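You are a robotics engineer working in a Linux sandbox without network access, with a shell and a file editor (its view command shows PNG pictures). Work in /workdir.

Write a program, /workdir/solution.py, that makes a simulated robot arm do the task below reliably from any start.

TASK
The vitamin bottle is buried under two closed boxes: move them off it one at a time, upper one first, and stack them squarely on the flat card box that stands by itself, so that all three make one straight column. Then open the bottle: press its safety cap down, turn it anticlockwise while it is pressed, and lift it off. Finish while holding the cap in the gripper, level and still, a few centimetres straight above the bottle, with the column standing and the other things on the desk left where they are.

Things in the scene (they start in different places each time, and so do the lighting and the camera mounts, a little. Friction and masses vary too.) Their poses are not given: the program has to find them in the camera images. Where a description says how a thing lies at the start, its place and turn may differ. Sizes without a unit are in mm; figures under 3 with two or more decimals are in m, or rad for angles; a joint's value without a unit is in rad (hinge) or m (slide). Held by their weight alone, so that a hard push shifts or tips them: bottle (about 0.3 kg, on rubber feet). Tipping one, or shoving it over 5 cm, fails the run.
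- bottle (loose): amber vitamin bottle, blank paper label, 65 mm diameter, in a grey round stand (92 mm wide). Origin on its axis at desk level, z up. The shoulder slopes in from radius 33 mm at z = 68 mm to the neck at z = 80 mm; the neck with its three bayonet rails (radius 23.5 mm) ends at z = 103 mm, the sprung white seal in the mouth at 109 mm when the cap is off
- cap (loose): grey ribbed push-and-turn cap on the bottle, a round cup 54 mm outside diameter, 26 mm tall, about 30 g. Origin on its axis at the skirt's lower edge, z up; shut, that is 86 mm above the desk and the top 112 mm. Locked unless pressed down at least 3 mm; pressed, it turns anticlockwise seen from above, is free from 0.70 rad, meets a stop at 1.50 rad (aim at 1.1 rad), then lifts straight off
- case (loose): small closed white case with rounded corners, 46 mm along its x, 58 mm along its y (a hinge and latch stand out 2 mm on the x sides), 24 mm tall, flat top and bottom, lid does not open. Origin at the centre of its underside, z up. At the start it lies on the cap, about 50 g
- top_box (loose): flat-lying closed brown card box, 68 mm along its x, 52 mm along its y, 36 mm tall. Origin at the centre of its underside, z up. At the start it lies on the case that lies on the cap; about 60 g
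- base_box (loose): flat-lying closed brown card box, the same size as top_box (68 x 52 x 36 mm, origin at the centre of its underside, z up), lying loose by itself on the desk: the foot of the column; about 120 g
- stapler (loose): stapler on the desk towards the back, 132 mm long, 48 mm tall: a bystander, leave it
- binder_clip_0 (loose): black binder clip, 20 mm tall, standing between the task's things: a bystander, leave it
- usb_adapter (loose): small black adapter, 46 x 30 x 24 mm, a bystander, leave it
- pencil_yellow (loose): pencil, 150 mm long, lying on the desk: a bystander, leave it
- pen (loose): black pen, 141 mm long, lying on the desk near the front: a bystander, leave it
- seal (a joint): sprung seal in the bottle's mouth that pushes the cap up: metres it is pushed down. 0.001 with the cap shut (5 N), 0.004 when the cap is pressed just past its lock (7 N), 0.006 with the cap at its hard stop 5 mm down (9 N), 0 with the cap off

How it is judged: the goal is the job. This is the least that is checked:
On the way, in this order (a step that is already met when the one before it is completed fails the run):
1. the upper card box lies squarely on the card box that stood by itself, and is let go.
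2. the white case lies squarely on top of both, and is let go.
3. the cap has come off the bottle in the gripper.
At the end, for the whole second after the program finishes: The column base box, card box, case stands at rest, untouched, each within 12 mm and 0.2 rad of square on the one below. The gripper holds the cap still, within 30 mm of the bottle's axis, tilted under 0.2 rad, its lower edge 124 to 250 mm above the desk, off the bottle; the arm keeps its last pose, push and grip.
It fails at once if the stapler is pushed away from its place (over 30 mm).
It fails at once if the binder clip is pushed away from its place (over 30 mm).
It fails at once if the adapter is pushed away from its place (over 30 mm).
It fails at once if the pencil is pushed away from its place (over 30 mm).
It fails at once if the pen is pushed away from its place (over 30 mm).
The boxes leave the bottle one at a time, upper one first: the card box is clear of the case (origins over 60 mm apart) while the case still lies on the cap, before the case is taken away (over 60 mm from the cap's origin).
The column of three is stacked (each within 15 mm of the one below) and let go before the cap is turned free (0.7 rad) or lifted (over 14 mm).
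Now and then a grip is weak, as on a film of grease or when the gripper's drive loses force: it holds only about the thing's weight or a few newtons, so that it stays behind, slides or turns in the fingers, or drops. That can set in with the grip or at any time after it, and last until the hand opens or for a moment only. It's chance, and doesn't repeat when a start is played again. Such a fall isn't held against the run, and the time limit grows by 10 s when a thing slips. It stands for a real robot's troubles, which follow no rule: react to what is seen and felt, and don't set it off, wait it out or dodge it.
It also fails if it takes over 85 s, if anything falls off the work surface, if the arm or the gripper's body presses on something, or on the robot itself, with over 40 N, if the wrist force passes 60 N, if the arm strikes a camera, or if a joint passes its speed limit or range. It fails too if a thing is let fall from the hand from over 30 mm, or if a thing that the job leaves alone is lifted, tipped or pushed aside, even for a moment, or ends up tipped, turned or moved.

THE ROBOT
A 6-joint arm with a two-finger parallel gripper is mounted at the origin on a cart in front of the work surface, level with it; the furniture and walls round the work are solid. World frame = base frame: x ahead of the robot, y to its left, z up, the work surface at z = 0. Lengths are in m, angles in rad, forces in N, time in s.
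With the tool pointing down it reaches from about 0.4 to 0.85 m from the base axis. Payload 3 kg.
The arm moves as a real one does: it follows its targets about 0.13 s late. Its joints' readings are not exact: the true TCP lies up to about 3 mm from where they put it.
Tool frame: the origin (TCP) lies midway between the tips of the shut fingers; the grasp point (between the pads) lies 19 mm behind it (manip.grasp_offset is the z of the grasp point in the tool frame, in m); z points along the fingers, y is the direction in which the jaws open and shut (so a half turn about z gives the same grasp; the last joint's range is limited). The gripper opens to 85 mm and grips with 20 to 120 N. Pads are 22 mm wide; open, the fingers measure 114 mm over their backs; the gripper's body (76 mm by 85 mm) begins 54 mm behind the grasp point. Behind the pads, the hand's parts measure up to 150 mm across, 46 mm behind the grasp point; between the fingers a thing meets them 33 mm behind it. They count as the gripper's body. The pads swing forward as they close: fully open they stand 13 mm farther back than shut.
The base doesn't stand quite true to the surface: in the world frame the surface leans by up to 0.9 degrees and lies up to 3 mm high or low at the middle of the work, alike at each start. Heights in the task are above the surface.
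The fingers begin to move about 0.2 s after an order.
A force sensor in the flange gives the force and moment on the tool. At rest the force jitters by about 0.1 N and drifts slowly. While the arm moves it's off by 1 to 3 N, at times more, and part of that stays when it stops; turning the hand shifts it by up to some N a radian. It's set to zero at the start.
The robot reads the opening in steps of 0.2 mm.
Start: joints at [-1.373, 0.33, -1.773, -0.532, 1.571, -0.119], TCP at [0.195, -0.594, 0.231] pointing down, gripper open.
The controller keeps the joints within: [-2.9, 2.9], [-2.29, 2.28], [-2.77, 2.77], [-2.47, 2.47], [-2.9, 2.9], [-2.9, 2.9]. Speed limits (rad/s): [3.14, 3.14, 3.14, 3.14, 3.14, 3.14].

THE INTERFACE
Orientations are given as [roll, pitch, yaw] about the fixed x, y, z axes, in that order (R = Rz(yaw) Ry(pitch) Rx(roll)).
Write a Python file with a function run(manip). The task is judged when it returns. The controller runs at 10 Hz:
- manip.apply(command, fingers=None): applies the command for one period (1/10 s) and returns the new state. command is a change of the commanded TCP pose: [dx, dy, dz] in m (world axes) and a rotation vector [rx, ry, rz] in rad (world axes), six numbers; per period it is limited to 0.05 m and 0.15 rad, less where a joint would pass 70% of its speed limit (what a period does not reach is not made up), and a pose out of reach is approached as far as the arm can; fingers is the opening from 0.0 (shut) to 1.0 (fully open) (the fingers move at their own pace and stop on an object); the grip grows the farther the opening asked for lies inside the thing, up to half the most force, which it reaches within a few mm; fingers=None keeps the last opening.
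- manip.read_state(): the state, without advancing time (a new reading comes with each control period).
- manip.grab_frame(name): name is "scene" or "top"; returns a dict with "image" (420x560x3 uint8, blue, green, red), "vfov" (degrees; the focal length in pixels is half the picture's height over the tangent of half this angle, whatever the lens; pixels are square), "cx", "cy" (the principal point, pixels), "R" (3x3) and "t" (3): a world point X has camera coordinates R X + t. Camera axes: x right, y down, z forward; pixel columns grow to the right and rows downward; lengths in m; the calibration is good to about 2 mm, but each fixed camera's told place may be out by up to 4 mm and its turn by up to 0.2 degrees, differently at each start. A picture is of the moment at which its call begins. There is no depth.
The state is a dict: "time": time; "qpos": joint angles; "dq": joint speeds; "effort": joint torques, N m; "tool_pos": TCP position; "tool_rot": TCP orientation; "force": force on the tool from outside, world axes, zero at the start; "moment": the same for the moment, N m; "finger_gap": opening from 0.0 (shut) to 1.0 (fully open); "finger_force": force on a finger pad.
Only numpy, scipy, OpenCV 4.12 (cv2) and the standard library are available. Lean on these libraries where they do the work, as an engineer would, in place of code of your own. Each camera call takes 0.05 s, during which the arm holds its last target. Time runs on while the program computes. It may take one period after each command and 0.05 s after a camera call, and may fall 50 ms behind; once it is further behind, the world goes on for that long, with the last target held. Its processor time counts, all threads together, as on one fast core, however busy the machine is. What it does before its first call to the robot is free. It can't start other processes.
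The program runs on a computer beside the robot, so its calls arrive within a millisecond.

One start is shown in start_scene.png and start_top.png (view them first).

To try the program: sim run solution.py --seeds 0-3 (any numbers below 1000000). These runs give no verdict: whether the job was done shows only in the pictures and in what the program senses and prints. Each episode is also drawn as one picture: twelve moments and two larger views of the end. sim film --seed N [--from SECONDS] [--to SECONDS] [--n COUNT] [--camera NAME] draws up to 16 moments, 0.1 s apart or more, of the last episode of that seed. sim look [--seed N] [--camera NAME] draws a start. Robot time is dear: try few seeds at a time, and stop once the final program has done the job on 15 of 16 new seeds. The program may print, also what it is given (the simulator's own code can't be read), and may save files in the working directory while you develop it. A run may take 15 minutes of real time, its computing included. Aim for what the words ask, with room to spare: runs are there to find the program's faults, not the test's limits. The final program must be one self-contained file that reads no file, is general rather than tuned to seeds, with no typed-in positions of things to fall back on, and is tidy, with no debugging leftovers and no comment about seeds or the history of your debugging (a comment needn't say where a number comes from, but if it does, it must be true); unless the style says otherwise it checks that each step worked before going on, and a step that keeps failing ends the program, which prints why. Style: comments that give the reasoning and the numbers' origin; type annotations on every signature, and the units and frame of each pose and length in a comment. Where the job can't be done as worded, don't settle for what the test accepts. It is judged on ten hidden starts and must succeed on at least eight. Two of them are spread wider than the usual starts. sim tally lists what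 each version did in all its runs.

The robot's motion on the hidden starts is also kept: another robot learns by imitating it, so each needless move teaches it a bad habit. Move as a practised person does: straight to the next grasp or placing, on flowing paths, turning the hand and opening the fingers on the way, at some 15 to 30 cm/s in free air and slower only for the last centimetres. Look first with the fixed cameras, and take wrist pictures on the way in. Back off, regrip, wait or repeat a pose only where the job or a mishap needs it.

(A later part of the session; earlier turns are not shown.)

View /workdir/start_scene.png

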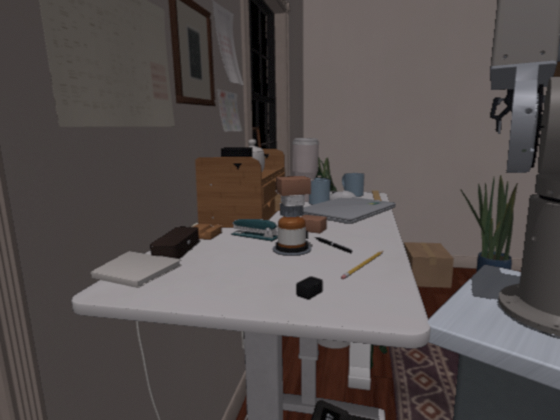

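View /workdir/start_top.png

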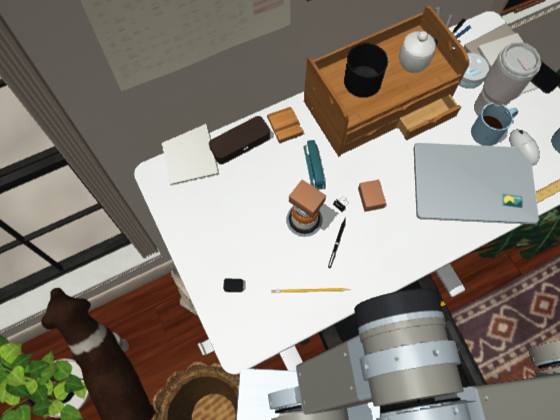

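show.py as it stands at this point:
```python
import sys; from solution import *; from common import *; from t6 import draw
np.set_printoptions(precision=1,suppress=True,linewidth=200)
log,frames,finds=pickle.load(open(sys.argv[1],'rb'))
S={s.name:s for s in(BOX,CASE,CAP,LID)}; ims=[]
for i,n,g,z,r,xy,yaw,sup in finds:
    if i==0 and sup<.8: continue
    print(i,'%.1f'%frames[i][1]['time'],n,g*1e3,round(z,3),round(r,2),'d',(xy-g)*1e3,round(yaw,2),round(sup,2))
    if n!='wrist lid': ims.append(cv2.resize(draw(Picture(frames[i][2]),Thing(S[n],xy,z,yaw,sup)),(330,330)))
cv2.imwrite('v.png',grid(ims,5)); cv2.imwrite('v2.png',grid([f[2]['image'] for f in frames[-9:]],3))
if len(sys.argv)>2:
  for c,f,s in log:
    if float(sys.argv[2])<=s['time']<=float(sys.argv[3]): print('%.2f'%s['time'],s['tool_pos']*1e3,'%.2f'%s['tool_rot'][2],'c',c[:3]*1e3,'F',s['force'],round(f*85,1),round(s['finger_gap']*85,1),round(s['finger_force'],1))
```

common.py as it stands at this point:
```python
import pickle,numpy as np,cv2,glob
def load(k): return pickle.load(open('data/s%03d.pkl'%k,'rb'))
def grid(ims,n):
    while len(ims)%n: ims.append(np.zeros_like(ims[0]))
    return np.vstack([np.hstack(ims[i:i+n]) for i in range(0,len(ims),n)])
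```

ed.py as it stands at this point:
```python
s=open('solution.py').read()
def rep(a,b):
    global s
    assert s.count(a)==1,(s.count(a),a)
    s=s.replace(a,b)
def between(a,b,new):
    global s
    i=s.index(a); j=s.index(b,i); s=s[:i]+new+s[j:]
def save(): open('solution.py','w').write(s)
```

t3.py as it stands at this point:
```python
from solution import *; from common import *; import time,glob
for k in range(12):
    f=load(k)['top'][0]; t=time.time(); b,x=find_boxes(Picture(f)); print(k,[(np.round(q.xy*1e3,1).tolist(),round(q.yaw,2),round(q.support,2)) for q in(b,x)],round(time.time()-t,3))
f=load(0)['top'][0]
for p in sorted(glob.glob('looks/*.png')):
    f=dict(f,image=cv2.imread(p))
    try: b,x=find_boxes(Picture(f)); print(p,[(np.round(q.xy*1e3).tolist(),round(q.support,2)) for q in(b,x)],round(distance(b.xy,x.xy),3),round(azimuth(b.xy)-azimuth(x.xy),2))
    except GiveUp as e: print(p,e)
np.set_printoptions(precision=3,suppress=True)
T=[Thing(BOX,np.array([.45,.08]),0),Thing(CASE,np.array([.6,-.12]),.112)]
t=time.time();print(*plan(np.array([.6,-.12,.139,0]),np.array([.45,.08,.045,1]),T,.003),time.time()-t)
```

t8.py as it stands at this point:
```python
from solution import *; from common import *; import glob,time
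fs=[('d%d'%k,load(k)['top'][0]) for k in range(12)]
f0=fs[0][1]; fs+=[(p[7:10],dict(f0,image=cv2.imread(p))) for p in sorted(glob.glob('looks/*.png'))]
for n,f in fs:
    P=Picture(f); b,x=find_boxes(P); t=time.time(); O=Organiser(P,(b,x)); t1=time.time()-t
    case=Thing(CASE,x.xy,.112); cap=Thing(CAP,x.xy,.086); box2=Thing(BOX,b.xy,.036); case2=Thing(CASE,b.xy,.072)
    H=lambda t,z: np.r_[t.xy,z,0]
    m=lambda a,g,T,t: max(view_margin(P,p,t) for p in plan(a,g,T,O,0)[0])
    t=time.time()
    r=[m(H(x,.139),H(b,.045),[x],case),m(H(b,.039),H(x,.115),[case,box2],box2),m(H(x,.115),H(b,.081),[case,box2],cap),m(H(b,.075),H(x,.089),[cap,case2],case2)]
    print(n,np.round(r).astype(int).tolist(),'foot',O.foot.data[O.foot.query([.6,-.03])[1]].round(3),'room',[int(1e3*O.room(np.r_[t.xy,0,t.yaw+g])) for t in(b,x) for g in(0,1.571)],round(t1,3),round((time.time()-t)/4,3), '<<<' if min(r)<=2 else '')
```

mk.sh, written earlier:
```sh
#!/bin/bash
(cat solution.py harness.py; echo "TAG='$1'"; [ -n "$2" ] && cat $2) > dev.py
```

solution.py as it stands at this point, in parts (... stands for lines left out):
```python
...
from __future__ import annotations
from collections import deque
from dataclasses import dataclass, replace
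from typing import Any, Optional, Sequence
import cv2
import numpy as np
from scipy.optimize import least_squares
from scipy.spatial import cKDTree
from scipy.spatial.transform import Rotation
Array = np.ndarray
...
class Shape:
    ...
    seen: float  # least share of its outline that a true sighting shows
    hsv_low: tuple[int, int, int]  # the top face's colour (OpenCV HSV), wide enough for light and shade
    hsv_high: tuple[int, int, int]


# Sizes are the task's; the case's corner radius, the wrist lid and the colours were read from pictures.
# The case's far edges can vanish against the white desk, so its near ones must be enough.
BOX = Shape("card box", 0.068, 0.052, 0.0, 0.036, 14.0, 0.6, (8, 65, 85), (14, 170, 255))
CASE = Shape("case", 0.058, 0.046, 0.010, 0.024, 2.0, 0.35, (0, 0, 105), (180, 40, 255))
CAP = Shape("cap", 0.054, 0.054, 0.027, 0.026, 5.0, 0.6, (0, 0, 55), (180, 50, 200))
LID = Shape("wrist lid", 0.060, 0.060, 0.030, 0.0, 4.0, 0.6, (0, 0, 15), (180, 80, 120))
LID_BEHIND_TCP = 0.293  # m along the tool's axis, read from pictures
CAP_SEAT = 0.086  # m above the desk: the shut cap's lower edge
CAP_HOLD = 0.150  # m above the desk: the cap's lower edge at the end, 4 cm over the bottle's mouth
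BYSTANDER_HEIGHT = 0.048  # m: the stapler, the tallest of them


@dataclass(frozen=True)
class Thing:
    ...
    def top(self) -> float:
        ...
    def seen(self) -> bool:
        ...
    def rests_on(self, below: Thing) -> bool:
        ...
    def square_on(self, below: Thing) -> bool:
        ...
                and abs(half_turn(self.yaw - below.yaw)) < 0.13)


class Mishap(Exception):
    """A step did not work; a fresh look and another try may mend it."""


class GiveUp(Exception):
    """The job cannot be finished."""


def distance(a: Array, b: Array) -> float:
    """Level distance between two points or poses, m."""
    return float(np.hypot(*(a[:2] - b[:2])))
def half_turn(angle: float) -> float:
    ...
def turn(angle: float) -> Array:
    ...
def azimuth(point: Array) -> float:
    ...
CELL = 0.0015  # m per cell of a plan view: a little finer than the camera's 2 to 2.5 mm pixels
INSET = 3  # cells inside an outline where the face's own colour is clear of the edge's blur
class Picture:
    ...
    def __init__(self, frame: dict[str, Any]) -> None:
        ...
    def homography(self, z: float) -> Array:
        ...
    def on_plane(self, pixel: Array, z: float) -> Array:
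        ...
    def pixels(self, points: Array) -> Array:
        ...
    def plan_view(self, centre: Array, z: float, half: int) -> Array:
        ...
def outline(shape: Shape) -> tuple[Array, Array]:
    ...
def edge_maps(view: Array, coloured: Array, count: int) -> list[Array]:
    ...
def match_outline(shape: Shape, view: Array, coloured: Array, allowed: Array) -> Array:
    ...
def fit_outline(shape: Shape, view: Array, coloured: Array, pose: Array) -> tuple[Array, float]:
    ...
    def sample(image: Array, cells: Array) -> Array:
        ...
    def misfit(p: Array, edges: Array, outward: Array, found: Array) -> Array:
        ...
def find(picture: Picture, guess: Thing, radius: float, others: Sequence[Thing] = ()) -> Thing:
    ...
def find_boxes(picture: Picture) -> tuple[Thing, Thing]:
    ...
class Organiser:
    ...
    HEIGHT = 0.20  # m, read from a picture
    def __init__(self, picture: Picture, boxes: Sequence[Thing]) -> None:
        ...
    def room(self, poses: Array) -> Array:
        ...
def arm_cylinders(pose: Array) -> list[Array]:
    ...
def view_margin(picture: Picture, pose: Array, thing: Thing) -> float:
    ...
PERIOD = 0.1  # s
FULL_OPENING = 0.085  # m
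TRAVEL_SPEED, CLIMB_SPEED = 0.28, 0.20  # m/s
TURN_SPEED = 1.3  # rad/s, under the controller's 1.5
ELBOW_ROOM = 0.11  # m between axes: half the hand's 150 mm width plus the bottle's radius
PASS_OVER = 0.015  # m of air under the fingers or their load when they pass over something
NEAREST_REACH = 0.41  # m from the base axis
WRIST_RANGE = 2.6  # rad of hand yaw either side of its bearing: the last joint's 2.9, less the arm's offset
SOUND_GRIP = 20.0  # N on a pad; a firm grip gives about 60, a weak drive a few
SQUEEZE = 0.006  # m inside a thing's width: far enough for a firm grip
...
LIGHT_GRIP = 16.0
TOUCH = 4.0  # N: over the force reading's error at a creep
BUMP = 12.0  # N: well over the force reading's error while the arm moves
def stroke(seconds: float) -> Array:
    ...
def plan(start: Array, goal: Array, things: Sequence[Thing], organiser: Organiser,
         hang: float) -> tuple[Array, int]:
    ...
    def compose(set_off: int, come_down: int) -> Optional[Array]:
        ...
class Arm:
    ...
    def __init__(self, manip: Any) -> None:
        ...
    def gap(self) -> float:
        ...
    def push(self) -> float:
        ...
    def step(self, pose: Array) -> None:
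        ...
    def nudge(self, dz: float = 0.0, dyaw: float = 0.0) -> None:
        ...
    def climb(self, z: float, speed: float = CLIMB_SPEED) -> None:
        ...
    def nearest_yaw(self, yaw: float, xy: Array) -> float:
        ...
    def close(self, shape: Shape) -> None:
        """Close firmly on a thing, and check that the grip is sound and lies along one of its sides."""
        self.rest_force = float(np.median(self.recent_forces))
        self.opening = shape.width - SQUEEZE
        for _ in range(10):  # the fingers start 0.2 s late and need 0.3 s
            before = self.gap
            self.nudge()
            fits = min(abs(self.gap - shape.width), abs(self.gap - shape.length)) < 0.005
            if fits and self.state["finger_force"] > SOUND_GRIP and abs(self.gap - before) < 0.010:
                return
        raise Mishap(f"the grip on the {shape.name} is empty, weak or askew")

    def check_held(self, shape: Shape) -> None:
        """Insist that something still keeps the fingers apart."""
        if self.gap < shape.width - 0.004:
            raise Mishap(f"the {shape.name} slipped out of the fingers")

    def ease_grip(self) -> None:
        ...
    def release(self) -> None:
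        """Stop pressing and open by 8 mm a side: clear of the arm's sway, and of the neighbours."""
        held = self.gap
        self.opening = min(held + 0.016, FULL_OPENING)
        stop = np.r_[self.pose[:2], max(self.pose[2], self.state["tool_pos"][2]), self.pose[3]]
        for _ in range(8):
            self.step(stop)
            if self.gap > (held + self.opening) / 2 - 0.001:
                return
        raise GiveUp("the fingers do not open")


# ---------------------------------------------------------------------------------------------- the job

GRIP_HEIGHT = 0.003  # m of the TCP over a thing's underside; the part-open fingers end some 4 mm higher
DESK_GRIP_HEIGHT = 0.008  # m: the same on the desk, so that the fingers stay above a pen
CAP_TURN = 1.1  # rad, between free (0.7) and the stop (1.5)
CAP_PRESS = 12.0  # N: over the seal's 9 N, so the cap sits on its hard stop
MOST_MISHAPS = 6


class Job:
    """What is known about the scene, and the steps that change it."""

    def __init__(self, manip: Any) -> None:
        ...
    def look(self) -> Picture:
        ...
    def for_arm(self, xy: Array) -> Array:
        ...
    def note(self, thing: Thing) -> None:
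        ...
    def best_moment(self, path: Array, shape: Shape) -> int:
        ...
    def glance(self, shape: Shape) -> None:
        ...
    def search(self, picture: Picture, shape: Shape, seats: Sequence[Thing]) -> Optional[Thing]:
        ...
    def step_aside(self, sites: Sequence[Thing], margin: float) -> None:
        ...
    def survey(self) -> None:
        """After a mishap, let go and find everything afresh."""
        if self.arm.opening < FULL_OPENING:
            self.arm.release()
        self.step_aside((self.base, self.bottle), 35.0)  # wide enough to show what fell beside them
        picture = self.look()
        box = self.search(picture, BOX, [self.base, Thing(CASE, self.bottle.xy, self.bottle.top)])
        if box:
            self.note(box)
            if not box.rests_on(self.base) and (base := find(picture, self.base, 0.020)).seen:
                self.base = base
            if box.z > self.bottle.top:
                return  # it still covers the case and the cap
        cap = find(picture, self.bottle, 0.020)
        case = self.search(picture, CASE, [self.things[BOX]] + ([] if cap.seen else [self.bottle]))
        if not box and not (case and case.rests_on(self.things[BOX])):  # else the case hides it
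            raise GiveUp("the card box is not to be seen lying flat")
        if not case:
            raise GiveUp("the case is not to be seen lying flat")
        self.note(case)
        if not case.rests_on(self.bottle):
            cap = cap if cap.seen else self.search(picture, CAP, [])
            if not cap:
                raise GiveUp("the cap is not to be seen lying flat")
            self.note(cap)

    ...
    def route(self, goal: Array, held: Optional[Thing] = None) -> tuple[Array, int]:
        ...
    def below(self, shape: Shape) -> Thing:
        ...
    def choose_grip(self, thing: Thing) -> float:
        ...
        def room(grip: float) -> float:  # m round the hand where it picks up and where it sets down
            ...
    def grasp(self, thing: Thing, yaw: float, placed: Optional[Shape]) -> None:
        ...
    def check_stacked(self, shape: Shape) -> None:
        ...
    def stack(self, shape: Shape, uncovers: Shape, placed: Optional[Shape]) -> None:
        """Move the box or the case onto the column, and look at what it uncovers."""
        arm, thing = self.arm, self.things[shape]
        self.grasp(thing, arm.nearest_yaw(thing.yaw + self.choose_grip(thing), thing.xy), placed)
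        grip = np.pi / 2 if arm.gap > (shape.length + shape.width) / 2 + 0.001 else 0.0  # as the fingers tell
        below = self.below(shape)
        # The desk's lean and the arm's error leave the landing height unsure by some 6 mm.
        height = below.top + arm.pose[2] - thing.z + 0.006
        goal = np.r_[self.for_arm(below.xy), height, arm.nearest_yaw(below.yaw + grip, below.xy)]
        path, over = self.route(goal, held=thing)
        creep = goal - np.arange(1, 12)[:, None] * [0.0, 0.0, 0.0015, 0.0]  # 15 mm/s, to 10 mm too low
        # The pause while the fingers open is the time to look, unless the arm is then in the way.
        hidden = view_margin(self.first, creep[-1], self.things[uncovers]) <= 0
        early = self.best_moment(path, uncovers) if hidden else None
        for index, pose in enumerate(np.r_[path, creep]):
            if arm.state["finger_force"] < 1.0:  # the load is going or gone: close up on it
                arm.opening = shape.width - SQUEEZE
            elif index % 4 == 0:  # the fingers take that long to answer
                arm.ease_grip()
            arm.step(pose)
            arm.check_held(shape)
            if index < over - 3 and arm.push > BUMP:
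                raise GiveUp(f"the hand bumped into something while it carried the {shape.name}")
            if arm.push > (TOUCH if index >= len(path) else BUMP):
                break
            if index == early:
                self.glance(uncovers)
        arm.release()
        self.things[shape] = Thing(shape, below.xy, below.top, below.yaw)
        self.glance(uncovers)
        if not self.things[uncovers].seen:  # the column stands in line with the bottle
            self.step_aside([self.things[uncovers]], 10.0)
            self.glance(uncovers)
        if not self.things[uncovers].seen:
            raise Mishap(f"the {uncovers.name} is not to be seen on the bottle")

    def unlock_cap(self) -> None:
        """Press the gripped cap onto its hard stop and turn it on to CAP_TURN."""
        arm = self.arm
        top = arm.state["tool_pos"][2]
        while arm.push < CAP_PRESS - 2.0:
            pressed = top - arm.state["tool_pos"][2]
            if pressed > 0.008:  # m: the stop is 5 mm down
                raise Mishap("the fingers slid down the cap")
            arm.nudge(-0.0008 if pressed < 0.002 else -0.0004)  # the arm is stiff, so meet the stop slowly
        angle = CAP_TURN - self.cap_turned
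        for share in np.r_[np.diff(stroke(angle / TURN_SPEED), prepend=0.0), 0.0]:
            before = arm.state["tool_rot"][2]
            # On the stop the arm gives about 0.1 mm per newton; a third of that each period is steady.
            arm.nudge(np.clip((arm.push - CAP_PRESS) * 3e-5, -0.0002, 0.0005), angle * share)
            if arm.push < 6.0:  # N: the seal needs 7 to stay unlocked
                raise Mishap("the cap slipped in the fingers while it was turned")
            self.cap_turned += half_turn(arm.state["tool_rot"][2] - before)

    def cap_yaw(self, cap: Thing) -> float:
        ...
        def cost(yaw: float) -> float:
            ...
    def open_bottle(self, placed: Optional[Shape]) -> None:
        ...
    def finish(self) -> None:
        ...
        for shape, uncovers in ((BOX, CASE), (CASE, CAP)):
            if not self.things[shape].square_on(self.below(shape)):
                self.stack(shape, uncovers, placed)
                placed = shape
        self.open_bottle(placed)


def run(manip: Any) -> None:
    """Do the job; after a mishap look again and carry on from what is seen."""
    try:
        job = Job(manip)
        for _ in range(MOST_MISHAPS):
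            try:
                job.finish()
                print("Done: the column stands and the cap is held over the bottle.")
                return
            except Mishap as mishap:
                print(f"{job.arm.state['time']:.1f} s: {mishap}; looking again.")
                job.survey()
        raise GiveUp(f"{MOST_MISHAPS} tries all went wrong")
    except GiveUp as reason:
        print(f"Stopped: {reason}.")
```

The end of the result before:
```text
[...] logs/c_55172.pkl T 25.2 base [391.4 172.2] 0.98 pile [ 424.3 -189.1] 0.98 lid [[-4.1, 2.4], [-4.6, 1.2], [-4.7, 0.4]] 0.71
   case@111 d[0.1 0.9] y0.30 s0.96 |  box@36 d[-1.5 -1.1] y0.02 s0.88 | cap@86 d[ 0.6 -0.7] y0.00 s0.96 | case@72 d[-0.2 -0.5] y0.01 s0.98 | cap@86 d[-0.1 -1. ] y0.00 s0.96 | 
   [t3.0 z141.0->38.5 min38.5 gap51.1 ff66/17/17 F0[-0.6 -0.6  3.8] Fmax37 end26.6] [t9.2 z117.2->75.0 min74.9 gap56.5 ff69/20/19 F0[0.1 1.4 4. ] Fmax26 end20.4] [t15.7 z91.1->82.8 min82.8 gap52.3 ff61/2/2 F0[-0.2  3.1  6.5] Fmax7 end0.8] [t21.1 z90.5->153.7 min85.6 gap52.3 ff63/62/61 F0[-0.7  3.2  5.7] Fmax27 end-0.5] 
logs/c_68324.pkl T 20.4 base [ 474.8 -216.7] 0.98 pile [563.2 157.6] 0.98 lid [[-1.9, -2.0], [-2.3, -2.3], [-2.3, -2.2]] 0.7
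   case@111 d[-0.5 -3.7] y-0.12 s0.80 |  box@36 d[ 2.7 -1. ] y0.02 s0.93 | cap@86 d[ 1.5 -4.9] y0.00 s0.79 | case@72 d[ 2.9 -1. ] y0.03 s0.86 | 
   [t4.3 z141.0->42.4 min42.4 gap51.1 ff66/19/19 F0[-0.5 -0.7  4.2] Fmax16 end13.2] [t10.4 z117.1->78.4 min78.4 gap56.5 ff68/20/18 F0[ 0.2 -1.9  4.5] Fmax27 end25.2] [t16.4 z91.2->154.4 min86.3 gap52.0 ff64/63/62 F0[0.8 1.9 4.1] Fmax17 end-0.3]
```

```bash
cd /workdir; cp v.png v3.png; python3 show.py logs/c_52758.pkl | tail -8; python3 - <<'E'
from solution import *; from common import *
for p in sorted(glob.glob('logs/[bc]*')):
    log,frames,finds=pickle.load(open(p,'rb'))
    for i,n,g,z,r,xy,yaw,sup in finds:
        if n=='cap':
            v=Picture(frames[i][2]).plan_view(xy,.112,5); print(p,cv2.cvtColor(v.mean((0,1)).astype(np.uint8)[None,None],cv2.COLOR_BGR2HSV).ravel(),round(sup,2)); break
E
```

View /workdir/v.png

View /workdir/v3.png

```text
7 16.1 wrist lid [ 302.1 -327. ] 0.494 0.01 d [-4.4  8.6] 0.17 0.88
7 16.1 card box [ 405.7 -161.2] 0.036 0.03 d [-3.5  6. ] 0.71 0.01
7 16.1 card box [624.9 121.9] 0.136 0.03 d [-25.5  -1.5] 0.0 0.0
7 16.1 card box [515.3 -19.6] 0.0 0.3 d [297.8 -68.9] 0.53 0.01
7 16.1 cap [624.9 121.9] 0.086 0.02 d [-5.2  2.1] -0.66 0.0
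7 16.1 case [ 408.8 -159.8] 0.072 0.03 d [ 1.5 -0.1] 2.34 0.57
7 16.1 case [624.9 121.9] 0.112 0.03 d [-0.8  2.3] 0.57 0.41
7 16.1 cap [515.3 -19.6] 0.0 0.3 d [-298.8  115.7] -0.0 0.27
logs/b_20045.pkl [113  15 149] 0.91
logs/b_62279.pkl [109  16 173] 0.95
logs/c_33422.pkl [ 90  10 154] 0.96
logs/c_40362.pkl [124  12 153] 0.96
logs/c_43237.pkl [ 24   9 144] 0.89
logs/c_52758.pkl [108  24 209] 0.0
logs/c_55172.pkl [120   2 154] 0.96
logs/c_68324.pkl [ 99  15 119] 0.79
```

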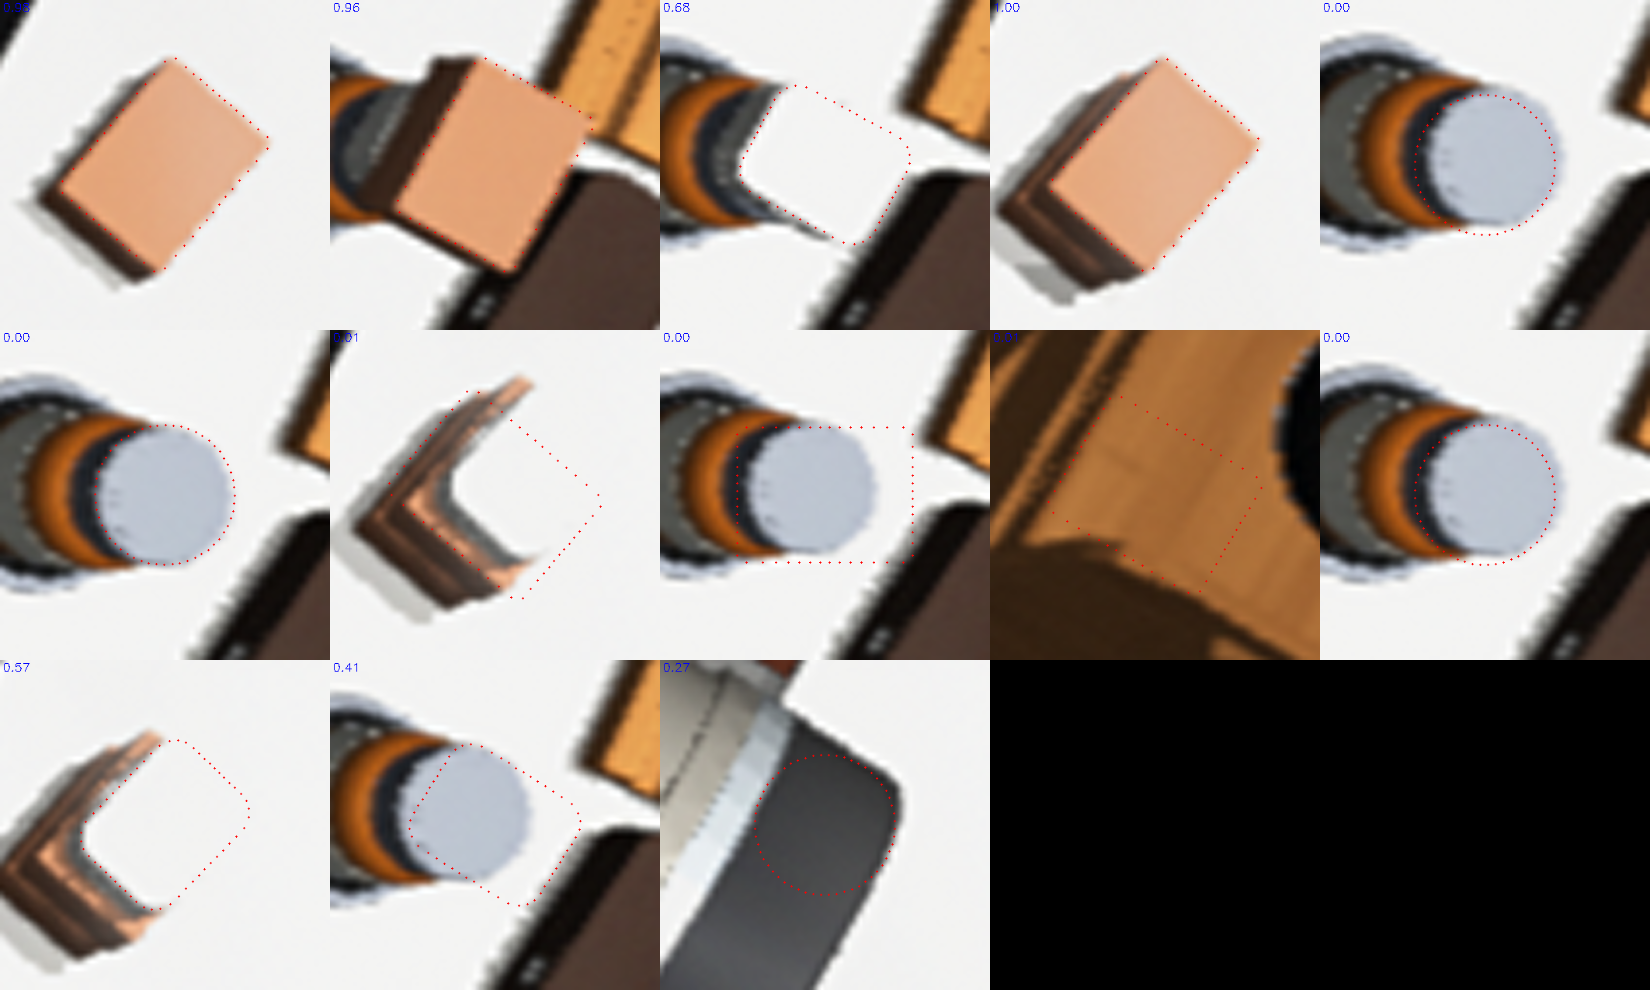

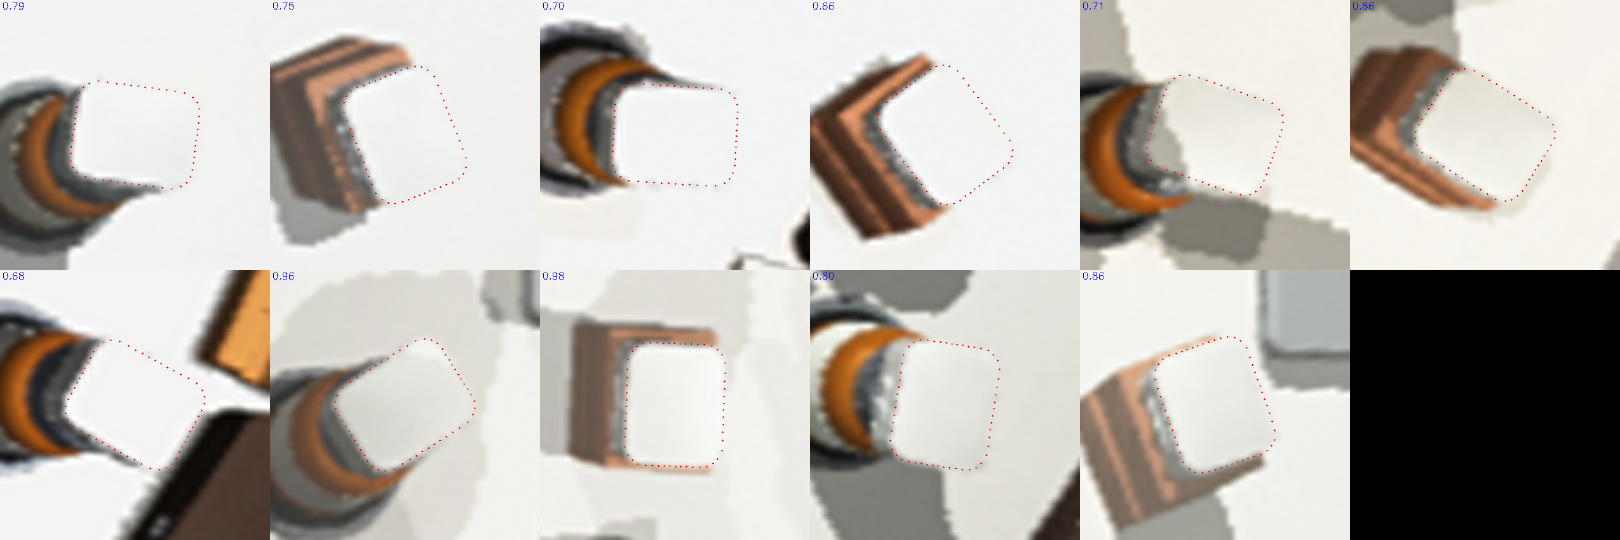

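```bash
cd /workdir; python3 - <<'E'
from ed import *
rep("(8, 65, 85)","(7, 45, 85)")
rep("(180, 50, 200)","(180, 55, 238)")
rep("(180, 80, 120)","(180, 90, 150)")
rep("LID_BEHIND_TCP = 0.293","LID_BEHIND_TCP = 0.2915")
rep('''class GiveUp(''','''class WeakGrip(Mishap):
    """The fingers did not hold, but the thing is still where it was."""


class GiveUp(''')
between("        for _ in range(10):  # the fingers start","    def check_held",'''        for period in range(8):  # the fingers start 0.2 s late and need 0.3 s
            before = self.gap
            self.nudge()
            if min(abs(self.gap - shape.width), abs(self.gap - shape.length)) < 0.005:
                if self.state["finger_force"] > SOUND_GRIP:
                    return
                if period > 2 and abs(self.gap - before) < 0.0005:
                    raise WeakGrip(f"the grip on the {shape.name} is weak")
        raise Mishap(f"the fingers missed the {shape.name} or caught it askew")

''')
rep("unsure by some 6 mm.","unsure by some 4 mm.")
rep("thing.z + 0.006","thing.z + 0.004")
rep("np.arange(1, 12)[:, None] * [0.0, 0.0, 0.0015, 0.0]  # 15 mm/s, to 10 mm too low","np.arange(1, 15)[:, None] * [0.0, 0.0, 0.001, 0.0]  # 10 mm/s, to 10 mm too low")
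rep('''            if pressed > 0.008:  # m: the stop is 5 mm down
                raise Mishap("the fingers slid down the cap")''','''            if pressed > 0.008 or arm.state["finger_force"] < SOUND_GRIP:  # m: the stop is 5 mm down
                raise WeakGrip("the fingers slide down the cap")''')
rep('raise Mishap("the cap slipped in the fingers while it was turned")','raise WeakGrip("the cap slips in the fingers as it is turned")')
s_=open('solution.py').read()
import ed
i=ed.s.index("def run(")
ed.s=ed.s[:i]+'''def run(manip: Any) -> None:
    """Do the job; after a mishap grip again or look again, and carry on from there."""
    try:
        job = Job(manip)
        regripped = False
        for _ in range(MOST_TRIES):
            try:
                job.finish()
                print("Done: the column stands and the cap is held over the bottle.")
                return
            except Mishap as mishap:
                # A weak grip is first renewed on the spot; if that does not help, the pose may be wrong.
                regripped = isinstance(mishap, WeakGrip) and not regripped
                print(f"{job.arm.state['time']:.1f} s: {mishap}; {'gripping' if regripped else 'looking'} again.")
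                job.arm.release()
                if not regripped:
                    job.survey()
        raise GiveUp(f"{MOST_TRIES} tries all went wrong")
    except GiveUp as reason:
        print(f"Stopped: {reason}.")
'''
rep("MOST_MISHAPS = 6","MOST_TRIES = 7")
rep('''        """After a mishap, let go and find everything afresh."""
        if self.arm.opening < FULL_OPENING:
            self.arm.release()
''','''        """After a mishap, find everything afresh."""
''')
rep('''        held = self.gap
''','''        held = self.gap
        if self.opening > held + 0.002 or held > FULL_OPENING - 0.002:
            return  # open already
''')
save()
E
sed -i '$d' t3.py; python3 t3.py | awk '{print $5,$9,$4,$7}' | tr '\n' ' ' | grep -o '[01]\.[0-9]*)' | tr -d ')' | sort | head -8 | tr '\n' ' '; python3 t8.py | cut -c1-75 | awk 'NR<13 || /^102|^113|^125/'
cat > inj.py <<'E'
STATE={}
def inject(manip,log,c,f):
    # fault injection for development: loosen the fingers at a chosen tick of the n-th grip
    if not log: return c,f
    st=log[-1][2]; ff=[l[2]['finger_force']>10 for l in log]
    starts=[i for i in range(1,len(ff)) if ff[i] and not ff[i-1]]
    if 'done' not in STATE and len(starts)>=GRIP and len(log)-starts[GRIP-1]>=TICK:
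        STATE.setdefault('t',len(log)); STATE.setdefault('gap',st['finger_gap'])
        if len(log)-STATE['t']<LEN: return c,STATE['gap']+0.0025/0.085
        STATE['done']=1
    return c,f
E
t(){ (cat inj.py; echo "GRIP,TICK,LEN=$2,$3,$4") > i.txt; ./mk.sh $5 i.txt; sim run dev.py --seeds $1; }
t 24 1 0 7 d1; t 21 1 10 2 d2
```

```text
0.64 0.75 0.8 0.8 0.8 0.82 0.82 0.84 d0 [25, 63, 19, 62] foot [ 0.713 -0.056] room [171, 179, 198, 166] 0.007 0.
d1 [91, 35, 94, 40] foot [ 0.713 -0.059] room [239, 269, 266, 236] 0.006 0.
d2 [31, 27, 29, 29] foot [ 0.706 -0.051] room [223, 196, 325, 297] 0.006 0.
d3 [60, 14, 53, 17] foot [ 0.714 -0.058] room [226, 252, 32, 66] 0.007 0.00
d4 [23, 3, 19, 5] foot [ 0.706 -0.056] room [229, 260, 130, 100] 0.006 0.00
d5 [18, 64, 12, 66] foot [ 0.714 -0.061] room [234, 203, 152, 119] 0.006 0.
d6 [44, 29, 44, 39] foot [ 0.711 -0.054] room [136, 142, 158, 163] 0.006 0.
d7 [19, 33, 12, 40] foot [ 0.717 -0.053] room [98, 65, 254, 222] 0.006 0.00
d8 [38, 97, 34, 88] foot [ 0.711 -0.057] room [136, 140, 218, 252] 0.019 0.
d9 [48, 32, 48, 41] foot [ 0.716 -0.06 ] room [53, 80, 264, 286] 0.006 0.00
d10 [37, 53, 26, 51] foot [ 0.713 -0.052] room [108, 135, 95, 104] 0.006 0.
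d11 [85, 36, 79, 33] foot [ 0.705 -0.059] room [250, 239, 115, 92] 0.006 0.
102 [32, 34, 29, 33] foot [ 0.72  -0.072] room [171, 197, 65, 33] 0.007 0.0
113 [71, 42, 62, 40] foot [ 0.733 -0.037] room [242, 216, 125, 157] 0.006 0
125 [69, 64, 59, 67] foot [ 0.732 -0.077] room [233, 235, 36, 10] 0.006 0.0
seed 24: ran (26.15 s)
  peaks (forces smoothed over 0.04 s; joint_speed as a share of its limit): {'wrist_N': 26.86, 'joint_speed': 0.39}
  printed:
    5.3 s: the card box slipped out of the fingers; looking again.
    Done: the column stands and the cap is held over the bottle.
    logs/d1_52758.pkl
seed 24 drawn, picture: /workdir/pics/film_24_24.png
1 run
seed 21: ran (41.9 s, 0.05 s of it while the program computed)
  peaks (forces smoothed over 0.04 s; joint_speed as a share of its limit): {'wrist_N': 3.77, 'joint_speed': 0.42}
  printed:
    5.1 s: the card box slipped out of the fingers; looking again.
    11.3 s: the fingers missed the card box or caught it askew; looking again.
    16.7 s: the fingers missed the card box or caught it askew; looking again.
    22.1 s: the fingers missed the card box or caught it askew; looking again.
    27.4 s: the fingers missed the card box or caught it askew; looking again.
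    32.8 s: the fingers missed the card box or caught it askew; looking again.
    38.1 s: the fingers missed the card box or caught it askew; looking again.
    Stopped: 7 tries all went wrong.
    logs/d2_33422.pkl
seed 21 drawn, picture: /workdir/pics/film_25_21.png
1 run
```

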